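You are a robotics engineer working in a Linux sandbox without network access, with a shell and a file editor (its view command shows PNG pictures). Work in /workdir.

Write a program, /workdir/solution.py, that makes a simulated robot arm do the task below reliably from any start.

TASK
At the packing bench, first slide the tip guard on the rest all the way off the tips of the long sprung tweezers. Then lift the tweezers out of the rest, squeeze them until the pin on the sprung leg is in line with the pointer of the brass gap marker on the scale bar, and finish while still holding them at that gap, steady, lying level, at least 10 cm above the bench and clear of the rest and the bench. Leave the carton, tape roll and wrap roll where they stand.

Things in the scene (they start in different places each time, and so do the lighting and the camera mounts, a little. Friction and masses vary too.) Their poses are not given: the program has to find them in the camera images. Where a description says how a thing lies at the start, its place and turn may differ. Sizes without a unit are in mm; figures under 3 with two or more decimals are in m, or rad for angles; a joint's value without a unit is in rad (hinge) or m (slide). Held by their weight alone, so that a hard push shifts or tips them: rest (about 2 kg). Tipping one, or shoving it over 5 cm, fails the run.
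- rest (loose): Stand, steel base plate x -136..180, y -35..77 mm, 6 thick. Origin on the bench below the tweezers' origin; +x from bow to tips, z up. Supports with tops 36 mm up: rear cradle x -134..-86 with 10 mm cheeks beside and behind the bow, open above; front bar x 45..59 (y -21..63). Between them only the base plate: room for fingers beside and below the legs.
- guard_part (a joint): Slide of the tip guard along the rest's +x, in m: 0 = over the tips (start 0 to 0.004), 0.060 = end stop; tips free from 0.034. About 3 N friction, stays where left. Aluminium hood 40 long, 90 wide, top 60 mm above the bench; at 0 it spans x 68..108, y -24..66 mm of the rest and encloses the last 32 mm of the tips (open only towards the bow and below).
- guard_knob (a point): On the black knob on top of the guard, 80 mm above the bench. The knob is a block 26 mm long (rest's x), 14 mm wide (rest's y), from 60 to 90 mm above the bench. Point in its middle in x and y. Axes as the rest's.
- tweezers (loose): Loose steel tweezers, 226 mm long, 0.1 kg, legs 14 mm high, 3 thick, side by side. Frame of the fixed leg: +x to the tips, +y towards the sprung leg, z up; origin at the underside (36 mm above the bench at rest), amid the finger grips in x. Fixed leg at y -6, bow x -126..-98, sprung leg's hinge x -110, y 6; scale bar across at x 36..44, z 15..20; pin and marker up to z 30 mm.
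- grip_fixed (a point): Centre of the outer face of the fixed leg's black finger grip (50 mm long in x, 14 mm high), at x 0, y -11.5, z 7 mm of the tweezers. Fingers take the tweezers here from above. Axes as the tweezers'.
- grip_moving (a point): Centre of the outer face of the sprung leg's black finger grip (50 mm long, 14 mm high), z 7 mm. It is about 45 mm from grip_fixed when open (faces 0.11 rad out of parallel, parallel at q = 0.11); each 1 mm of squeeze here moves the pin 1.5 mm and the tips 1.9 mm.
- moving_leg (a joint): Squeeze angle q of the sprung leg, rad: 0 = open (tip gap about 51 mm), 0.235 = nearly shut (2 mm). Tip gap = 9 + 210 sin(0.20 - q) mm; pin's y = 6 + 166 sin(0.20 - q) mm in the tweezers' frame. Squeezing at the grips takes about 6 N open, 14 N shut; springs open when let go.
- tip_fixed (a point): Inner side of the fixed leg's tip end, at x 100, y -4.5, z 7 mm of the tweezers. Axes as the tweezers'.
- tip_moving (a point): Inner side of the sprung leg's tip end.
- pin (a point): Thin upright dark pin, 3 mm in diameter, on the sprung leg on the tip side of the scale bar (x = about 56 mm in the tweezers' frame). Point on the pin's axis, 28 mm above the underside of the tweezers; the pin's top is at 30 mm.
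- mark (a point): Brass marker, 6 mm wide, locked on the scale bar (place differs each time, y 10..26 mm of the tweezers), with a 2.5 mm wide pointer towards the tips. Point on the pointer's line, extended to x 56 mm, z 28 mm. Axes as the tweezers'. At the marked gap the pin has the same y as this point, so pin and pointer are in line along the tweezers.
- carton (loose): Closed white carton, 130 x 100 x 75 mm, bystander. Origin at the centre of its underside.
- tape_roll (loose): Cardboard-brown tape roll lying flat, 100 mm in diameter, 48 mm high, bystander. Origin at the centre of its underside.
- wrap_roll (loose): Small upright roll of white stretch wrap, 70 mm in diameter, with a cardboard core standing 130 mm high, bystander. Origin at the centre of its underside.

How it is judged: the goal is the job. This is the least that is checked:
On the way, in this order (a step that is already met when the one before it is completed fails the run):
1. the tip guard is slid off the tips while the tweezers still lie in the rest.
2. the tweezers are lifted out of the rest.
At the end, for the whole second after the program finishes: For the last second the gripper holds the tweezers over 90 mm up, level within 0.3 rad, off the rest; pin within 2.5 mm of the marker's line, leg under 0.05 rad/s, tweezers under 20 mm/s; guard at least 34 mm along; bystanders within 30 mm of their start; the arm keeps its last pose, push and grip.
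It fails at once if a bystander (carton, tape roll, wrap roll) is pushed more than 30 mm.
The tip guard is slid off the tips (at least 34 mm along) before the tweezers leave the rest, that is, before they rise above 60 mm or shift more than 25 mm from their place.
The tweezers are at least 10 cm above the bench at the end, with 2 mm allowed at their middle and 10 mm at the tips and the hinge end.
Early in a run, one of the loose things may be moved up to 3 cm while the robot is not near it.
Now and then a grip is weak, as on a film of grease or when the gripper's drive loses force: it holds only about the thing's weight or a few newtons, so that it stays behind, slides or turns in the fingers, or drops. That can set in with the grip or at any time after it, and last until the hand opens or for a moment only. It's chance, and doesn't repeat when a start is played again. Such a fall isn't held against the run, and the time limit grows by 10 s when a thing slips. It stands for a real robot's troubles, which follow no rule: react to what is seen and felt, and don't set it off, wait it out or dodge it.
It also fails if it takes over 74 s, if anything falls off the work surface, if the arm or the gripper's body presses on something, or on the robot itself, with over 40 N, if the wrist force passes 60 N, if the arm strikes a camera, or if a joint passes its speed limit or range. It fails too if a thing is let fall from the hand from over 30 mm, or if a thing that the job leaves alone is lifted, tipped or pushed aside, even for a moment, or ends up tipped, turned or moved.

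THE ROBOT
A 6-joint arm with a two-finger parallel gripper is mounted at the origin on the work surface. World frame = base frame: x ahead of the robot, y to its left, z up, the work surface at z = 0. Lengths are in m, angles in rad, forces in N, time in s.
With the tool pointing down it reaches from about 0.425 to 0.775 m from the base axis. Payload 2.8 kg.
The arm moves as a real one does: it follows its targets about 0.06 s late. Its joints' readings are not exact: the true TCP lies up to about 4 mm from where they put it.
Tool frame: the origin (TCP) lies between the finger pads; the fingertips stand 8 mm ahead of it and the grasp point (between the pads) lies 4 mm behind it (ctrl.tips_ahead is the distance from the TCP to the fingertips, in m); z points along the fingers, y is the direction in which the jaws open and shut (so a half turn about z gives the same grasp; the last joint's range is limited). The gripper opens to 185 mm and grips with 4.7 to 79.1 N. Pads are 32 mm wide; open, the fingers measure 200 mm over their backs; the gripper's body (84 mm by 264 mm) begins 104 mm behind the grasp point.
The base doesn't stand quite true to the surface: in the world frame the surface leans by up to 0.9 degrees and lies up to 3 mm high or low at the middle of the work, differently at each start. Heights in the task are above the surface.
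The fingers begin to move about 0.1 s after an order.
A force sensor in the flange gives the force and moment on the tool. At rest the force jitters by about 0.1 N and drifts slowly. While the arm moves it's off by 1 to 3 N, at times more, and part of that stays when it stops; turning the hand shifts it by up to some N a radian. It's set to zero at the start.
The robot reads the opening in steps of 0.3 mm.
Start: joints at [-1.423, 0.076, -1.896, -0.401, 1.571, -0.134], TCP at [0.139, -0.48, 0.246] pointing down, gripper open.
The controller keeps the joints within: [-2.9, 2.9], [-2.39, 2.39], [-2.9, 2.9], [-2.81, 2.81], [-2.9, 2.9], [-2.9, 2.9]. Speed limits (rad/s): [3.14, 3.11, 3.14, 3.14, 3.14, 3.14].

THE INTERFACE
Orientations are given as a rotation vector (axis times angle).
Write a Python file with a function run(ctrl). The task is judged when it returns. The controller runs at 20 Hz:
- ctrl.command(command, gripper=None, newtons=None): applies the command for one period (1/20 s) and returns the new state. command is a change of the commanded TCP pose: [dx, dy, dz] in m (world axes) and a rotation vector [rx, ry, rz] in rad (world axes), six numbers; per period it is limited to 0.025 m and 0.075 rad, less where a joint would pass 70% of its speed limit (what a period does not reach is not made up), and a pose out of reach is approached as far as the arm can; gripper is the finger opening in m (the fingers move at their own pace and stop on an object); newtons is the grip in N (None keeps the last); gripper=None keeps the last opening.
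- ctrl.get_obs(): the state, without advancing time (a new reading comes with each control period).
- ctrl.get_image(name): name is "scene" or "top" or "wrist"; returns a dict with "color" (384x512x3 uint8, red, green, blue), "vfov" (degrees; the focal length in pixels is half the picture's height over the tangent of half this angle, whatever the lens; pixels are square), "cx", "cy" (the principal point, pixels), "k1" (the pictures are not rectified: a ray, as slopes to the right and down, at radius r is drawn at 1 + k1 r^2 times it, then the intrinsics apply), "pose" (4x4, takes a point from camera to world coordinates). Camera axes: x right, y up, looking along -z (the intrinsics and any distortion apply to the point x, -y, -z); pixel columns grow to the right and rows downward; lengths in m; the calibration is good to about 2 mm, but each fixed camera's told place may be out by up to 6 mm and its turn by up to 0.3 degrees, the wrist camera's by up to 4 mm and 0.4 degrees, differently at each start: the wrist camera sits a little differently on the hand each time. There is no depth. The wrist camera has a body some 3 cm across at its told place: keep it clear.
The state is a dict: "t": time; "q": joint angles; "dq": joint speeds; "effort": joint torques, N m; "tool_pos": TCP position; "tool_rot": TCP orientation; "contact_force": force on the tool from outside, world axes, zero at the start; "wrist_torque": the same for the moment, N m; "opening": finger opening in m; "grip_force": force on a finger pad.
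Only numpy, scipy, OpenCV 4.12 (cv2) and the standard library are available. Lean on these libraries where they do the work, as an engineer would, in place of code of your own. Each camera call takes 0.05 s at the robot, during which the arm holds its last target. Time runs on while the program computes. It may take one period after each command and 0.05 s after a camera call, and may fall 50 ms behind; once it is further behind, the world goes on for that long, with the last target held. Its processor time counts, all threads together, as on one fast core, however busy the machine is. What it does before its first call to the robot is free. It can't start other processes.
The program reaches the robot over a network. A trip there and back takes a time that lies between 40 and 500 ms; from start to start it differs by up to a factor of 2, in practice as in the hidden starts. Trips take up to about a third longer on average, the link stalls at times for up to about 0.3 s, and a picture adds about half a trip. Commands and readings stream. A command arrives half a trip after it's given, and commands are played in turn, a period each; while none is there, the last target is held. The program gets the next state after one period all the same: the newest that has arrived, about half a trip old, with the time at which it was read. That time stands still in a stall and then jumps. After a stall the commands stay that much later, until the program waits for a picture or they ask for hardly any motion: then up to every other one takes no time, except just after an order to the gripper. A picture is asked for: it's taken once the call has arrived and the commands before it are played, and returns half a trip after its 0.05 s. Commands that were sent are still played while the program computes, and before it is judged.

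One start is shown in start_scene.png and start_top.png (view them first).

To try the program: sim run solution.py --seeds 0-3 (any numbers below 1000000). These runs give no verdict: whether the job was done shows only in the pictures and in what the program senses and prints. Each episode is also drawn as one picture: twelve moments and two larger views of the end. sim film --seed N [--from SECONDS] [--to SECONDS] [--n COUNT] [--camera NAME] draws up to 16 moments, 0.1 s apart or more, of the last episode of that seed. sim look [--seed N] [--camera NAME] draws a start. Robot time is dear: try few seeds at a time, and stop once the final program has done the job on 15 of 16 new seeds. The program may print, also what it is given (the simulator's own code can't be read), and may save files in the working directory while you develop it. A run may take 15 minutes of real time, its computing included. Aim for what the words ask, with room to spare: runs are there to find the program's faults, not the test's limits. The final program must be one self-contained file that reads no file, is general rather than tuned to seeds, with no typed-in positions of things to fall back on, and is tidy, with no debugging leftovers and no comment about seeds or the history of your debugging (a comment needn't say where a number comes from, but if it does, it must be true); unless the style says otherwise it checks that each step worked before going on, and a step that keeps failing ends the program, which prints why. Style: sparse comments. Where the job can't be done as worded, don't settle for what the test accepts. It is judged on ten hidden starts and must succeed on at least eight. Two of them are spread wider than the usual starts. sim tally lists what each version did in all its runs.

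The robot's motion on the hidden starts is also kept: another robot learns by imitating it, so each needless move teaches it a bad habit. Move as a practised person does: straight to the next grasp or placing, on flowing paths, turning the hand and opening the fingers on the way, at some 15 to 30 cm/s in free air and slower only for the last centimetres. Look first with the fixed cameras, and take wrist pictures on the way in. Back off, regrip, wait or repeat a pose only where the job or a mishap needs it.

View /workdir/start_scene.png

View /workdir/start_top.png

```bash
cd /workdir; ls -la; sim --help; nproc; python3 -c "import cv2,scipy,numpy,sys;print(cv2.__version__,scipy.__version__,numpy.__version__,sys.version)"; pip list 2>/dev/null
```

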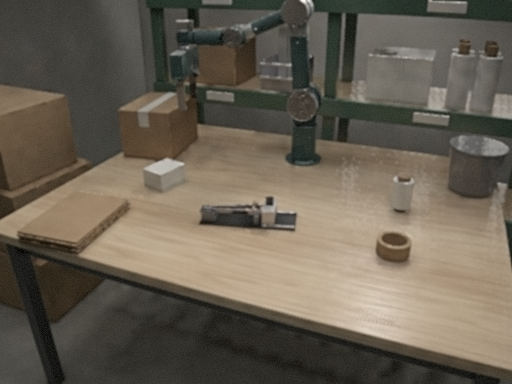

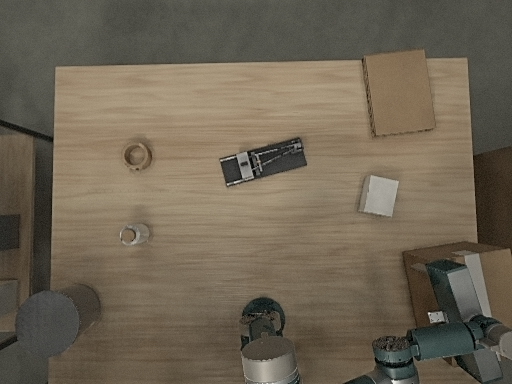

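```text
total 540
drwxr-xr-x  3 agent agent   4096 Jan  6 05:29 .
drwxr-xr-x 23 root  root    4096 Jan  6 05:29 ..
drwxr-xr-x  2 agent agent   4096 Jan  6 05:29 pics
-rw-r--r--  1 agent agent 263685 Jan  1  1970 start_scene.png
-rw-r--r--  1 agent agent 272765 Jan  1  1970 start_top.png
usage: sim [-h] {run,look,film,tally} ...

positional arguments:
  {run,look,film,tally}

options:
  -h, --help            show this help message and exit
4
4.12.0 1.16.1 2.3.5 3.13.15 (main, Aug  5 2026, 12:25:43) [GCC 15.3.0]
```

```bash
cd /workdir; ls pics; for c in run look film tally; do sim $c --help; done; sim look --seed 1 --camera wrist; sim look --seed 1 --camera top
```

```text
usage: sim run [-h] [--seeds SEEDS] [--film] program

positional arguments:
  program

options:
  -h, --help     show this help message and exit
  --seeds SEEDS
  --film
usage: sim look [-h] [--seed SEED] [--camera CAMERA]

options:
  -h, --help       show this help message and exit
  --seed SEED
  --camera CAMERA
usage: sim film [-h] [--seed SEED] [--from START] [--to STOP] [--n N]
                [--camera CAMERA]

options:
  -h, --help       show this help message and exit
  --seed SEED
  --from START
  --to STOP
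  --n N
  --camera CAMERA
usage: sim tally [-h] [program]

positional arguments:
  program

options:
  -h, --help  show this help message and exit
picture: /workdir/pics/look_1.png
picture: /workdir/pics/look_2.png
```

View /workdir/pics/look_1.png

View /workdir/pics/look_2.png

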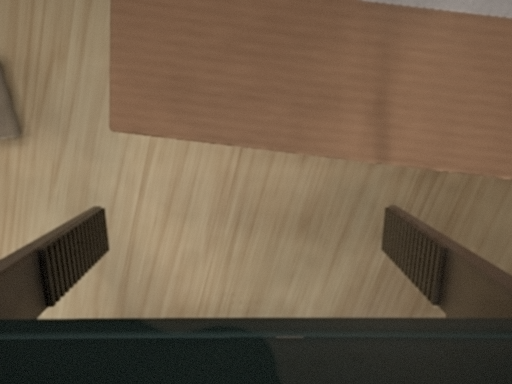

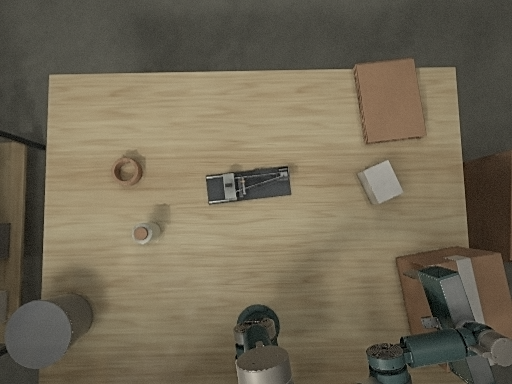

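```bash
cd /workdir; mkdir -p d; for s in 2 3 4 5 6 7 8 9 10 11 12 13; do sim look --seed $s --camera top; done
cat > probe.py <<'E'
import numpy as np, pickle
def run(ctrl):
    np.set_printoptions(precision=4,suppress=True)
    o=ctrl.get_obs(); print(o); print(ctrl.tips_ahead, [a for a in dir(ctrl) if not a.startswith('_')])
    d={}
    for n in ('top','scene','wrist'):
        im=ctrl.get_image(n); d[n]=im
        print(n,{k:v for k,v in im.items() if k!='color'}, ctrl.get_obs()['t'])
    d['obs']=o
    pickle.dump(d,open('d/probe.pkl','wb'))
E
sim run probe.py --seeds 1
python3 - <<'E'
import cv2,numpy as np
ims=[cv2.imread(f'/workdir/pics/look_{i}.png') for i in range(3,15)]
cv2.imwrite('/workdir/d/m.png',np.vstack([np.hstack(ims[i*4:i*4+4]) for i in range(3)]))
E
```

View /workdir/d/m.png

```text
picture: /workdir/pics/look_3.png
picture: /workdir/pics/look_4.png
picture: /workdir/pics/look_5.png
picture: /workdir/pics/look_6.png
picture: /workdir/pics/look_7.png
picture: /workdir/pics/look_8.png
picture: /workdir/pics/look_9.png
picture: /workdir/pics/look_10.png
picture: /workdir/pics/look_11.png
picture: /workdir/pics/look_12.png
picture: /workdir/pics/look_13.png
picture: /workdir/pics/look_14.png
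seed 1: ran (2.1 s)
  peaks (forces smoothed over 0.04 s; joint_speed as a share of its limit): {'wrist_N': 0.02, 'joint_speed': 0.0}
  printed:
    {'t': 0.0, 'q': array([-1.423 ,  0.0768, -1.8965, -0.4005,  1.5708, -0.134 ]), 'dq': array([-0.0005,  0.0006, -0.0021,  0.0003,  0.0032,  0.0024]), 'effort': array([  0.2766, -20.5826,  18.1074,  -5.415 ,   0.042 ,   0.0174]), 'tool_pos': array([ 0.139 , -0.4798,  0.2457]), 'tool_rot': array([-2.5103,  1.8867,  0.0022]), 'contact_force': array([0., 0., 0.]), 'wrist_torque': array([0.0065, 0.0043, 0.0024]), 'grip_force': 0.0, 'opening': 0.18450699999999998}
    0.008 ['MotionError', 'command', 'get_image', 'get_obs', 'tips_ahead']
    top {'vfov': 60.719978506712124, 'cx': 256.5697074873292, 'cy': 187.7803495039719, 'k1': -0.001557774724035248, 'pose': array([[-0.0202,  0.9973, -0.0713,  0.4173],
           [-0.9998, -0.0202,  0.0001,  0.0029],
           [-0.0013,  0.0712,  0.9975,  1.241 ],
           [ 0.    ,  0.    ,  0.    ,  1.    ]])} 0.1917
    scene {'vfov': 45.4569554060263, 'cx': 257.8771487909036, 'cy': 185.36274038195126, 'k1': -0.08471564857196134, 'pose': array([[-0.3427, -0.3939,  0.8529,  1.8201],
           [ 0.9394, -0.1551,  0.3058,  0.4885],
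           [ 0.0118,  0.906 ,  0.4231,  0.7187],
           [ 0.    ,  0.    ,  0.    ,  1.    ]])} 0.4667
    wrist {'vfov': 60.578088597242456, 'cx': 250.61593564136643, 'cy': 186.59616645444584, 'k1': 0.017475284812779587, 'pose': array([[-0.9605,  0.2702,  0.0673,  0.1589],
           [-0.2784, -0.9327, -0.2293, -0.5549],
           [ 0.0008, -0.2389,  0.971 ,  0.4466],
           [ 0.    ,  0.    ,  0.    ,  1.    ]])} 0.7333
1 run
```

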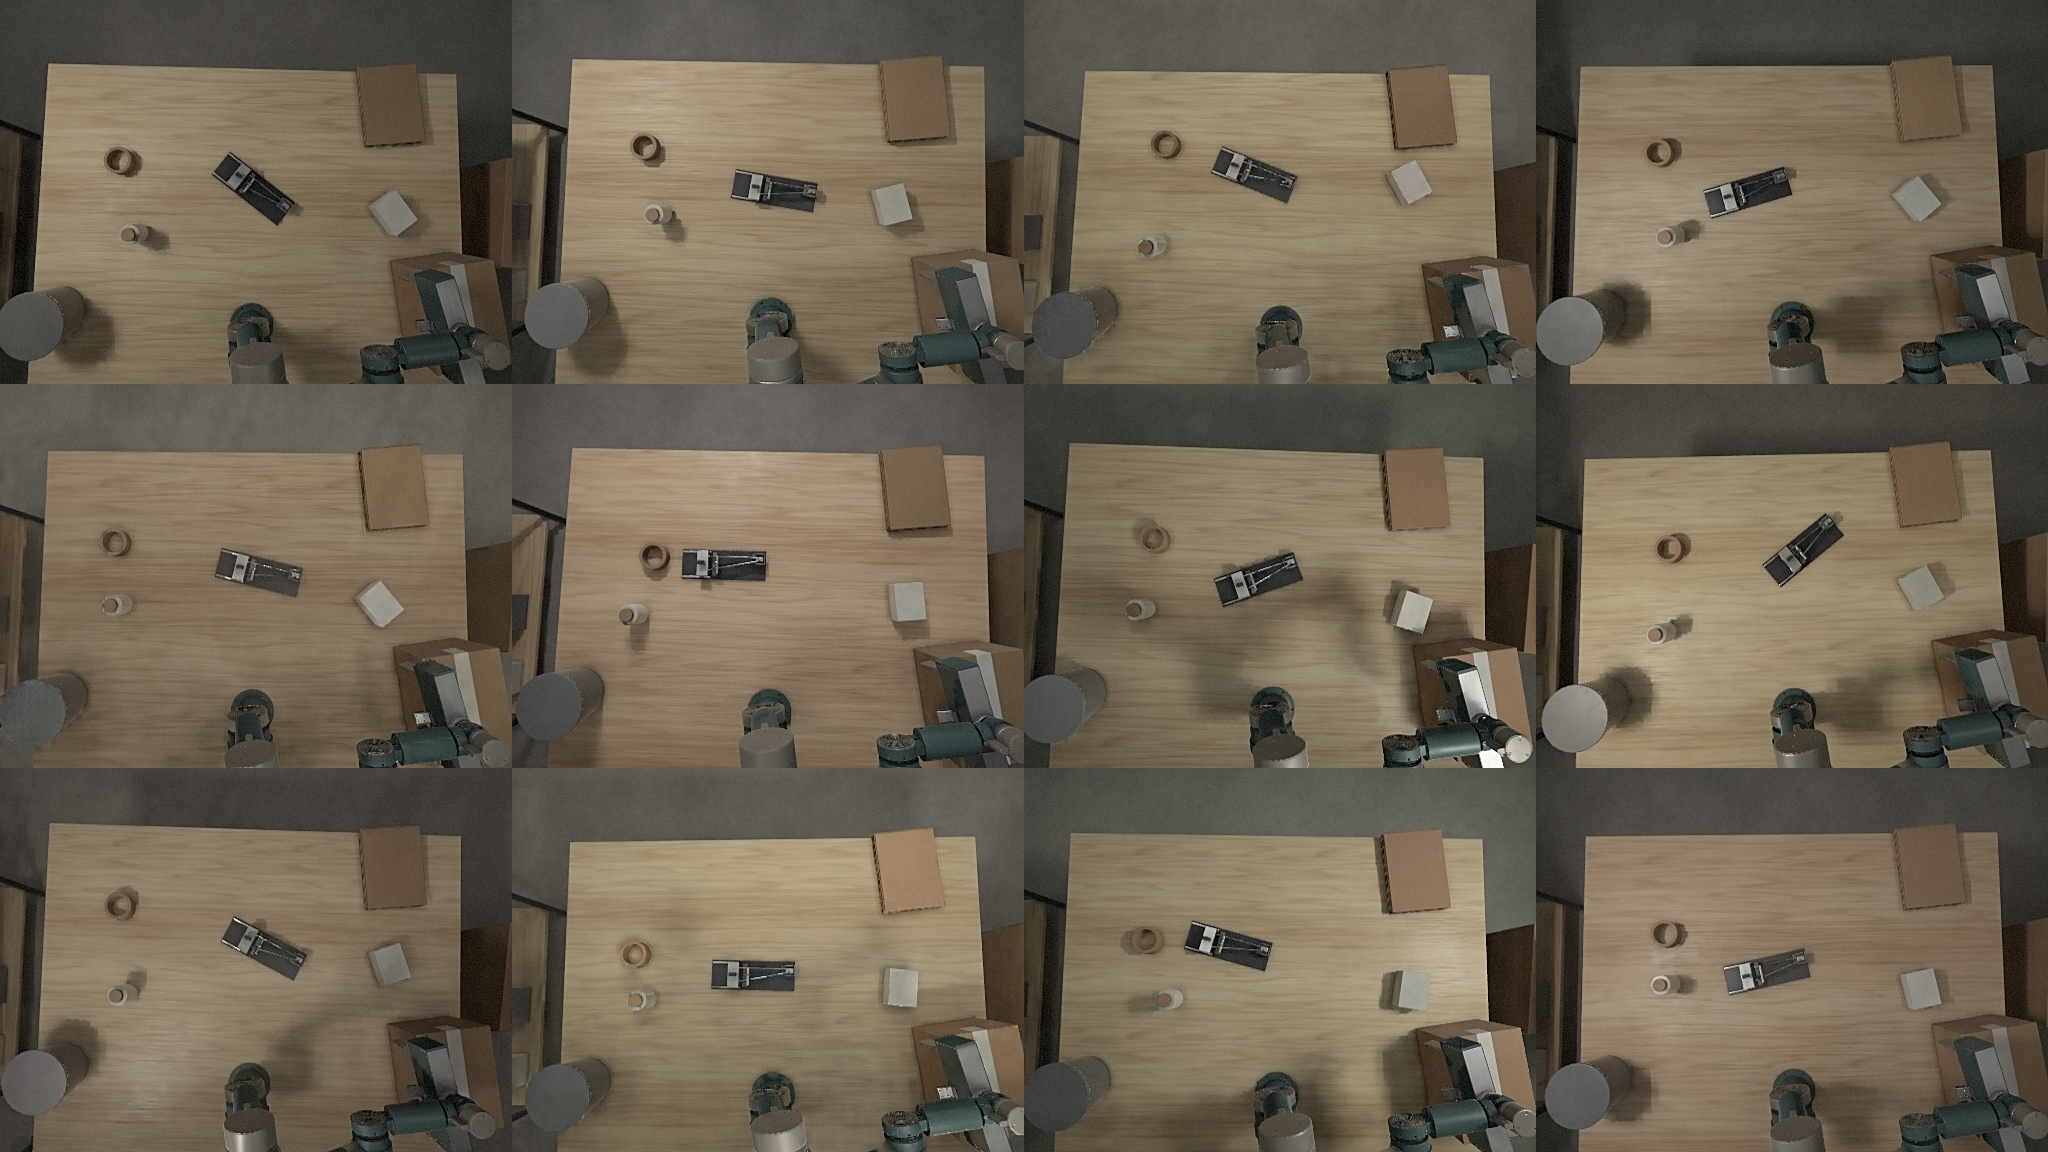

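```bash
cd /workdir; cat > probe2.py <<'E'
import numpy as np, pickle, cv2
from scipy.spatial.transform import Rotation as Rot
def intr(im):
    return 192/np.tan(np.radians(im['vfov'])/2)
def project(im,P):
    T=im['pose']; c=(np.asarray(P)-T[:3,3])@T[:3,:3]
    x=c[...,0]/-c[...,2]; y=c[...,1]/c[...,2]; d=(1+im['k1']*(x*x+y*y))*intr(im)
    return np.stack([im['cx']+d*x,im['cy']+d*y],-1)
def find(im):
    s=0.003
    xs=np.arange(0.3,0.9,s); ys=np.arange(-0.4,0.4,s)
    X,Y=np.meshgrid(xs,ys); uv=project(im,np.stack([X,Y,0*X+0.01],-1)).astype(np.float32)
    o=cv2.remap(im['color'],uv[...,0],uv[...,1],cv2.INTER_LINEAR)
    g=cv2.GaussianBlur(o,(0,0),1).astype(float)
    w=(g[...,0]-g[...,2]); m=(w<0.4*np.median(w)).astype(np.uint8)
    m=cv2.morphologyEx(m,cv2.MORPH_OPEN,np.ones((5,5)))
    best=None
    for c in cv2.findContours(m,cv2.RETR_EXTERNAL,cv2.CHAIN_APPROX_NONE)[0]:
        (cx,cy),(a,b),ang=cv2.minAreaRect(c)
        if a<b:a,b,ang=b,a,ang+90
        e=abs(a*s-.316)+abs(b*s-.112)
        if best is None or e<best[0]:best=(e,xs[0]+cx*s,ys[0]+cy*s,np.radians(ang%180))
    return best
def run(ctrl):
    np.set_printoptions(precision=4,suppress=True)
    D=[]
    def snap(n,tag):
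        im=ctrl.get_image(n); D.append((tag,im,ctrl.get_obs())); return im
    e,x,y,a=find(snap('top','top')); print(e,x,y,a)
    Rr=Rot.from_euler('z',a).as_matrix(); org=np.array([x,y,0])-Rr@[.022,.021,0]
    o=ctrl.get_obs(); p=o['tool_pos'].copy(); R=Rot.from_rotvec(o['tool_rot'])
    down=lambda h:Rot.from_euler('z',h)*Rot.from_euler('x',np.pi)
    h=np.arctan2(*R.as_matrix()[1::-1,0])
    def go(l,T,g=None,n=None):
        nonlocal p,R,h
        q=org+Rr@np.array(l)
        c0=np.array([np.hypot(*p[:2]),np.arctan2(p[1],p[0]),p[2],h]);c1=np.array([np.hypot(*q[:2]),np.arctan2(q[1],q[0]),q[2],a])
        N=int(T*20)
        for i in range(1,N+1):
            u=i/N; u=u*u*(3-2*u); c=c0+(c1-c0)*u
            pn=np.array([c[0]*np.cos(c[1]),c[0]*np.sin(c[1]),c[2]]); Rn=down(c[3])
            o=ctrl.command(np.r_[pn-p,(Rn*R.inv()).as_rotvec()],g,n); p,R,h=pn,Rn,c[3]
        for i in range(6): o=ctrl.command(np.zeros(6))
        print(o['t'],o['tool_pos']-p,(Rot.from_rotvec(o['tool_rot'])*R.inv()).as_rotvec(),o['q'],o['opening'],o['contact_force'])
    go([0.0,.021,.2],3.6,.07); snap('wrist','a')
    go([0.04,.021,.14],1,.05); snap('wrist','b')
    go([0.0,.011,.11],1,.07); snap('wrist','c')
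    go([-0.04,.011,.12],1,.10); snap('wrist','d')
    go([0.0,.011,.08],1,.03); snap('wrist','e')
    snap('scene','s')
    pickle.dump((D,org,a),open('d/p2_%d.pkl'%int(x*1e4),'wb'))
E
sim run probe2.py --seeds 1-2; ls d
python3 - <<'E'
import cv2,numpy as np,pickle,glob
for k,f in enumerate(sorted(glob.glob('/workdir/d/p2_*'))):
    D,org,a=pickle.load(open(f,'rb'))
    ims=[cv2.resize(d[1]['color'][...,::-1],None,fx=2,fy=2,interpolation=cv2.INTER_CUBIC) for d in D[1:]]
    cv2.imwrite(f'/workdir/d/m{k}.png',np.vstack([np.hstack([ims[0],ims[1]]),np.hstack([ims[2],ims[4]])]))
E
```

View /workdir/d/m0.png

View /workdir/d/m1.png

```text
seed 1: ran (12.32 s)
  peaks (forces smoothed over 0.04 s; joint_speed as a share of its limit): {'wrist_N': 1.26, 'joint_speed': 0.22}
  printed:
    0.00850830078125002 0.5180484695434571 0.03340245056152341 1.6730030482085518
    4.1083 [ 0.0001 -0.0003  0.0009] [ 0.0016 -0.0002  0.0005] [-0.1081  0.1916 -1.9433 -0.564   1.5724 -1.7816] 0.069996 [-5.772  9.886  0.02 ]
    5.6833 [-0.0003 -0.0002  0.0001] [0.0021 0.0012 0.0005] [-0.0317  0.3031 -2.067  -0.798   1.5729 -1.7052] 0.050040999999999995 [-6.219   9.6992  0.3901]
    7.2583 [ 0.0001 -0.0007  0.0005] [ 0.0021  0.0004 -0.0005] [-0.105   0.3974 -2.0706 -0.8966  1.5729 -1.7776] 0.069996 [-6.4857 10.2421  0.3077]
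    8.8333 [ 0.0001 -0.0007  0.0008] [ 0.0021 -0.0002 -0.0004] [-0.1785  0.3823 -2.0399 -0.8512  1.5729 -1.8511] 0.10008199999999999 [-6.2975 10.7583  0.1934]
    10.4167 [-0.0001 -0.0002  0.0004] [0.0022 0.0006 0.0005] [-0.1041  0.4748 -2.1064 -1.0095  1.5729 -1.7775] 0.030085999999999998 [-5.6298  9.9131  0.1937]
seed 2: ran (12.42 s)
  peaks (forces smoothed over 0.04 s; joint_speed as a share of its limit): {'wrist_N': 0.87, 'joint_speed': 0.17}
  printed:
    0.004653987884521468 0.5098100509643555 -0.00032530212402342995 0.9179496829631446
    4.1 [ 0.0001 -0.0004  0.0008] [ 0.0012 -0.0014  0.0004] [-0.1723  0.1311 -2.0202 -0.5817  1.5723 -1.0906] 0.069996 [-2.0022  1.8627 -0.0062]
    5.6917 [-0.0001 -0.0003  0.0001] [ 0.0015 -0.0002  0.0004] [-0.1031  0.3081 -2.0605 -0.7979  1.5723 -1.0215] 0.050040999999999995 [-2.4797  2.8342  0.6297]
    7.2833 [-0.0001 -0.0006  0.0005] [ 0.0018 -0.0009 -0.0005] [-0.1823  0.347  -2.162  -0.9387  1.5728 -1.0997] 0.069996 [-2.7632  3.2712  0.4475]
    8.875 [ 0.0001 -0.0006  0.0009] [ 0.0016 -0.0018 -0.0004] [-0.2564  0.2752 -2.2201 -0.9258  1.5728 -1.174 ] 0.10008199999999999 [-1.4998  2.7977 -0.5478]
    10.475 [-0.0001 -0.0002  0.0003] [ 0.0015 -0.0005  0.0004] [-0.1813  0.4322 -2.199  -1.0607  1.5723 -1.0997] 0.030085999999999998 [-2.318   2.2668 -0.1691]
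seed 1 drawn, picture: /workdir/pics/film_3_1.png
seed 2 drawn, picture: /workdir/pics/film_3_2.png
2 run
m.png
p2_5098.pkl
p2_5180.pkl
probe.pkl
```

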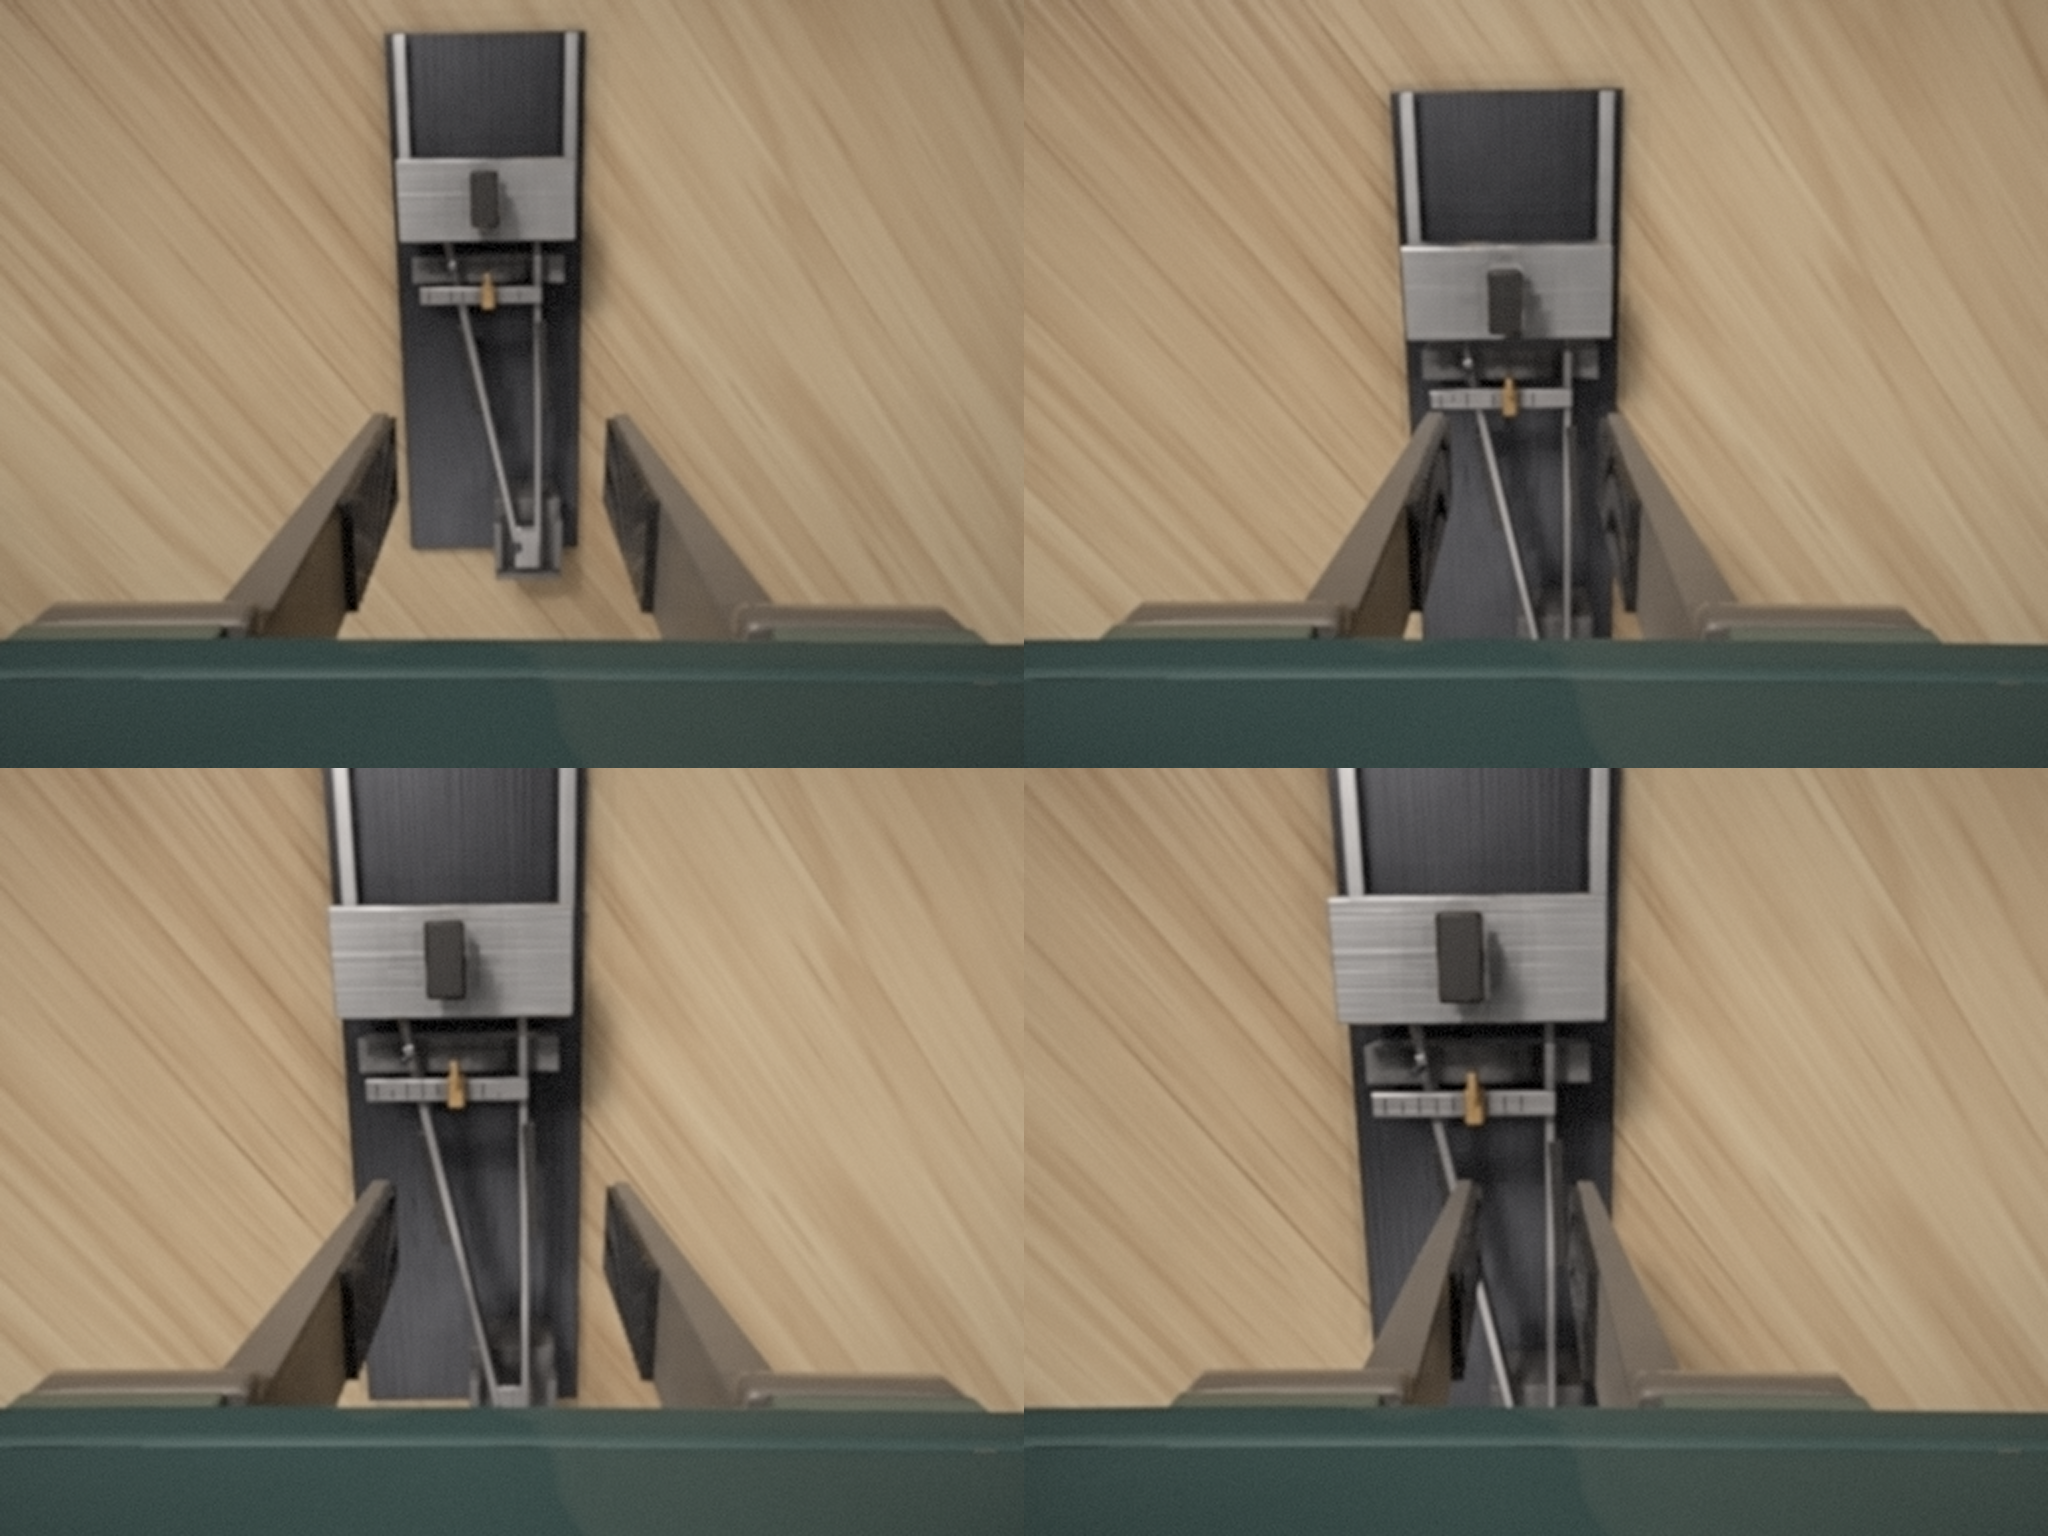

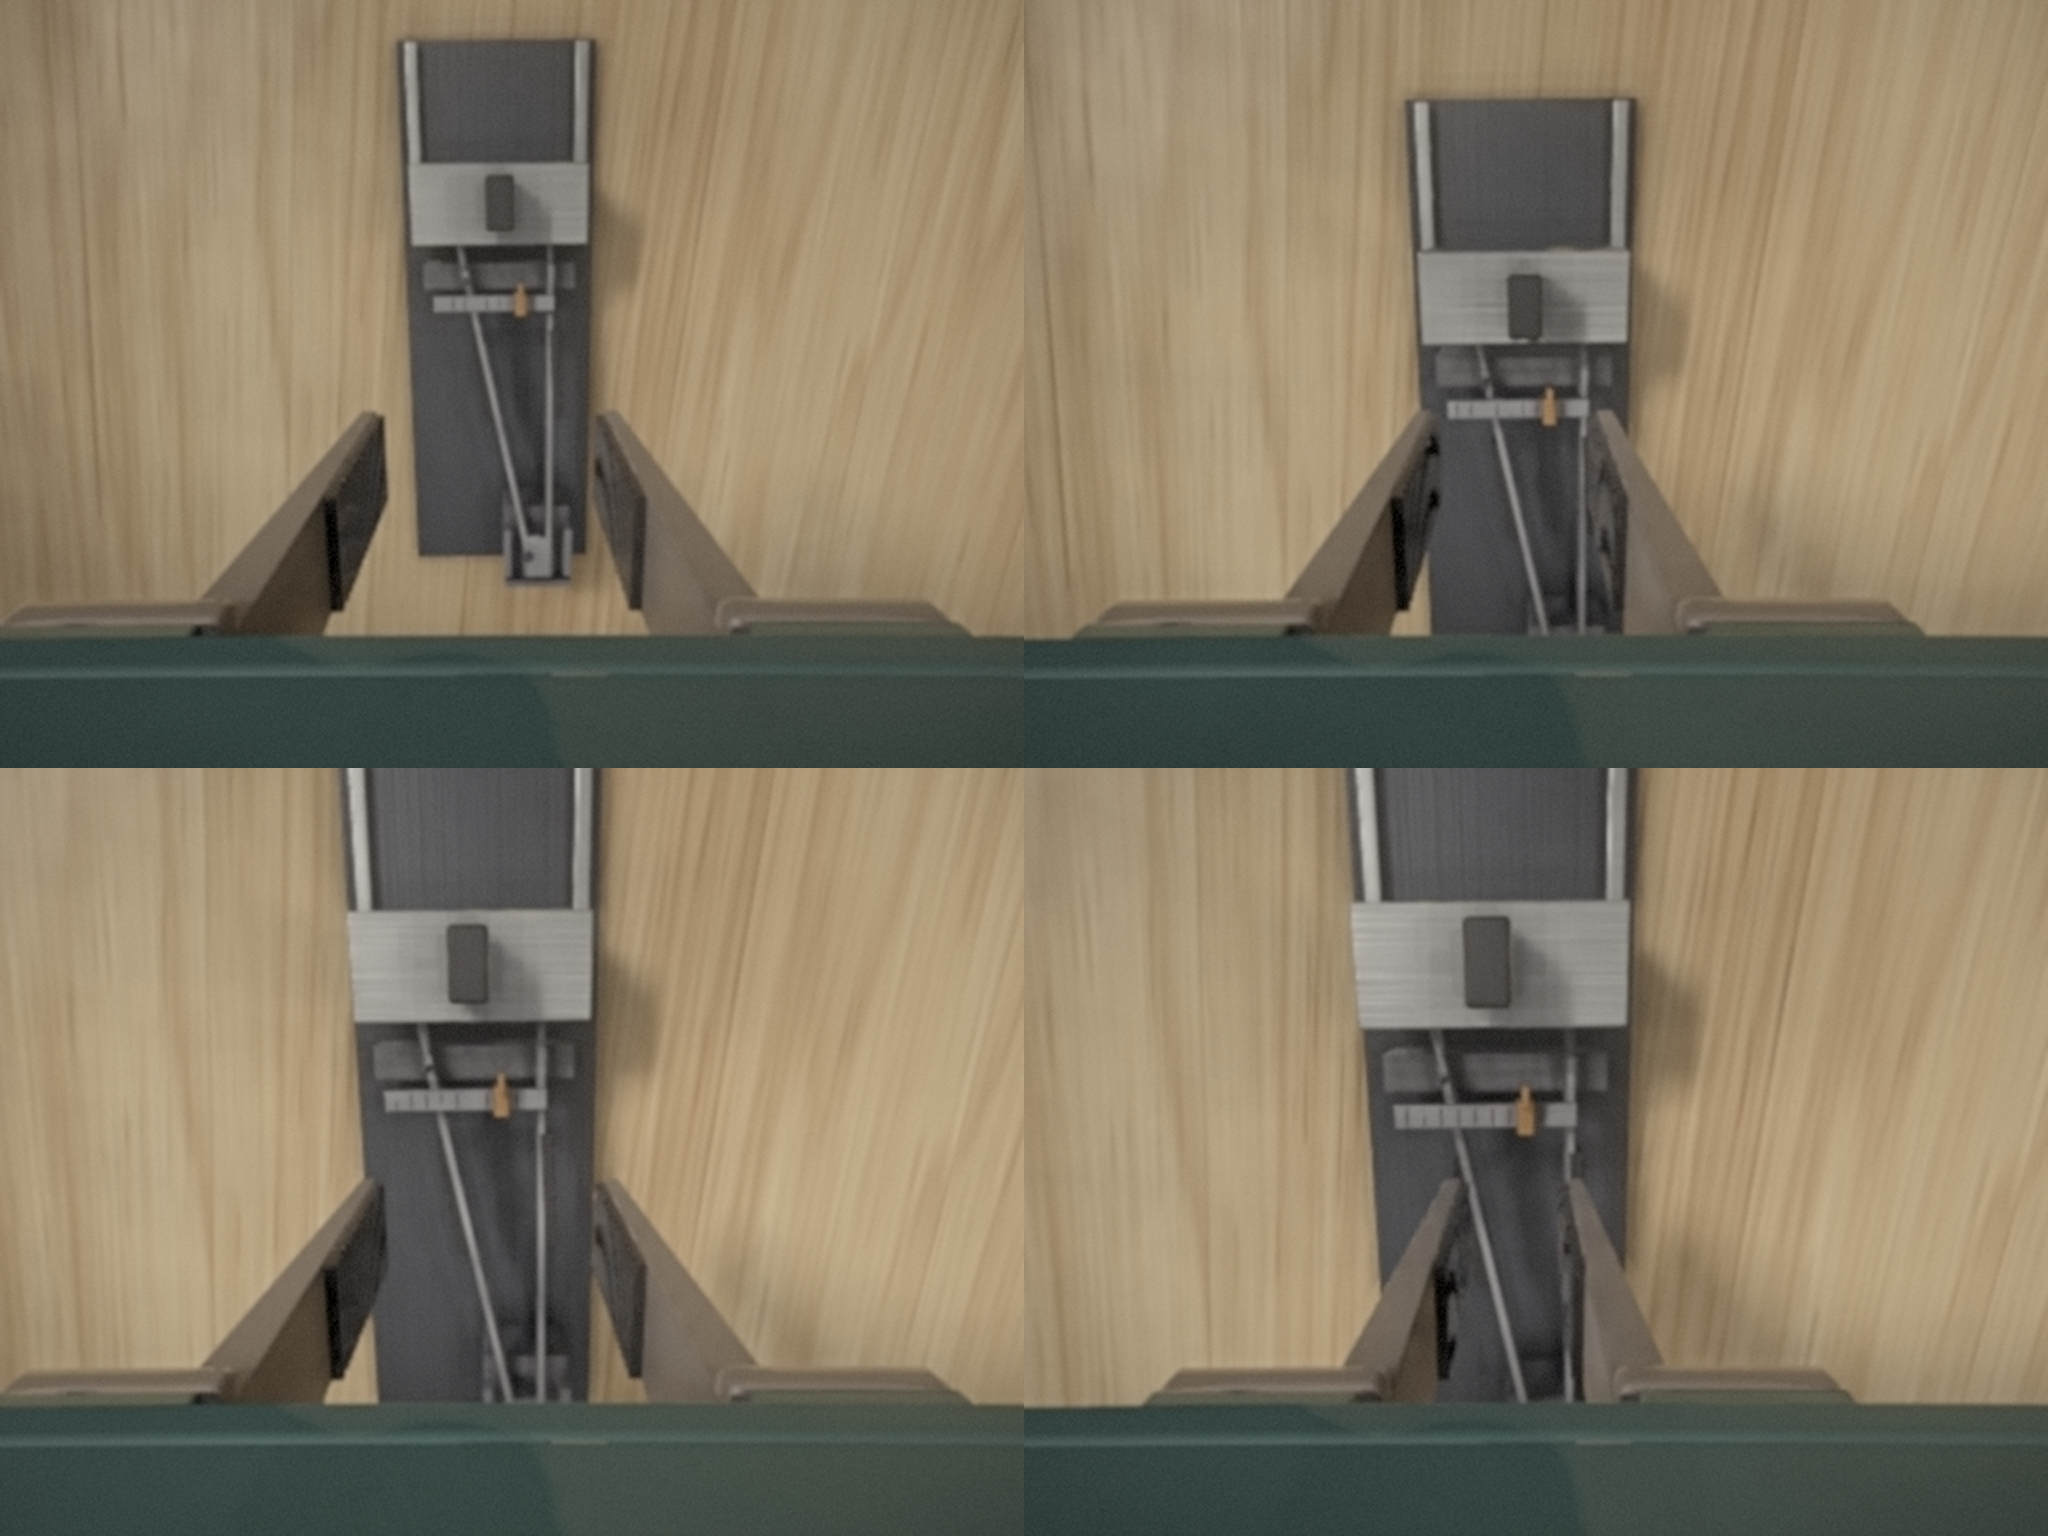

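```bash
cd /workdir; cat > a1.py <<'E'
import cv2,numpy as np,pickle,glob
from scipy.spatial.transform import Rotation as Rot
from probe2 import project
np.set_printoptions(precision=4,suppress=True)
out=[]
for k,f in enumerate(sorted(glob.glob('/workdir/d/p2_*'))):
    D,org,a=pickle.load(open(f,'rb'))
    for tag,im,o in D[1:6]:
        T=np.eye(4);T[:3,:3]=Rot.from_rotvec(o['tool_rot']).as_matrix();T[:3,3]=o['tool_pos']
        H=np.linalg.inv(T)@im['pose'];print(tag,H[:3,3],Rot.from_matrix(H[:3,:3]).as_euler('xyz',degrees=True),im['vfov'],im['cx'],im['cy'],im['k1'])
    tag,im,o=D[4]
    T=np.eye(4);T[:3,:3]=Rot.from_rotvec(o['tool_rot']).as_matrix();T[:3,3]=o['tool_pos']
    c=cv2.resize(im['color'][...,::-1],None,fx=4,fy=4,interpolation=cv2.INTER_CUBIC)
    for s in (-1,1):
        y=s*o['opening']/2
        P=np.array([[.016,y,.008],[-.016,y,.008],[-.016,y,-.03],[.016,y,-.03]])@T[:3,:3].T+T[:3,3]
        cv2.polylines(c,[np.int32((project(im,P)+.5)*4*16)],True,(0,255,0),1,cv2.LINE_AA,4)
    out.append(c[720:1320,300:1750])
cv2.imwrite('d/m.png',np.vstack(out))
D,org,a=pickle.load(open('d/p2_5180.pkl','rb'))
cv2.imwrite('d/m0.png',np.hstack([cv2.resize(D[4][1]['color'][0:300,170:320,::-1],None,fx=5,fy=5,interpolation=cv2.INTER_CUBIC),cv2.resize(D[5][1]['color'][20:320,150:310,::-1],None,fx=5,fy=5,interpolation=cv2.INTER_CUBIC)]))
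E
python3 a1.py
```

View /workdir/d/m.png

View /workdir/d/m0.png

```text
a [ 0.0773  0.0017 -0.2011] [166.2855   0.0605  89.9794] 60.578088597242456 250.61593564136643 186.59616645444584 0.017475284812779587
b [ 0.0773  0.0017 -0.2011] [166.2854   0.0599  89.9776] 60.578088597242456 250.61593564136643 186.59616645444584 0.017475284812779587
c [ 0.0773  0.0017 -0.2011] [166.2851   0.06    89.9787] 60.578088597242456 250.61593564136643 186.59616645444584 0.017475284812779587
d [ 0.0773  0.0017 -0.2011] [166.2863   0.0624  89.9796] 60.578088597242456 250.61593564136643 186.59616645444584 0.017475284812779587
e [ 0.0773  0.0017 -0.2011] [166.2852   0.0597  89.9792] 60.578088597242456 250.61593564136643 186.59616645444584 0.017475284812779587
a [ 0.0773  0.0017 -0.2011] [166.2858   0.0608  89.9793] 60.578088597242456 250.61593564136643 186.59616645444584 0.017475284812779587
b [ 0.0773  0.0017 -0.2011] [166.2857   0.0608  89.9772] 60.578088597242456 250.61593564136643 186.59616645444584 0.017475284812779587
c [ 0.0773  0.0017 -0.2011] [166.2856   0.0604  89.9793] 60.578088597242456 250.61593564136643 186.59616645444584 0.017475284812779587
d [ 0.0773  0.0017 -0.2011] [166.2854   0.0606  89.9795] 60.578088597242456 250.61593564136643 186.59616645444584 0.017475284812779587
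e [ 0.0773  0.0017 -0.2011] [166.2859   0.0609  89.9798] 60.578088597242456 250.61593564136643 186.59616645444584 0.017475284812779587
```

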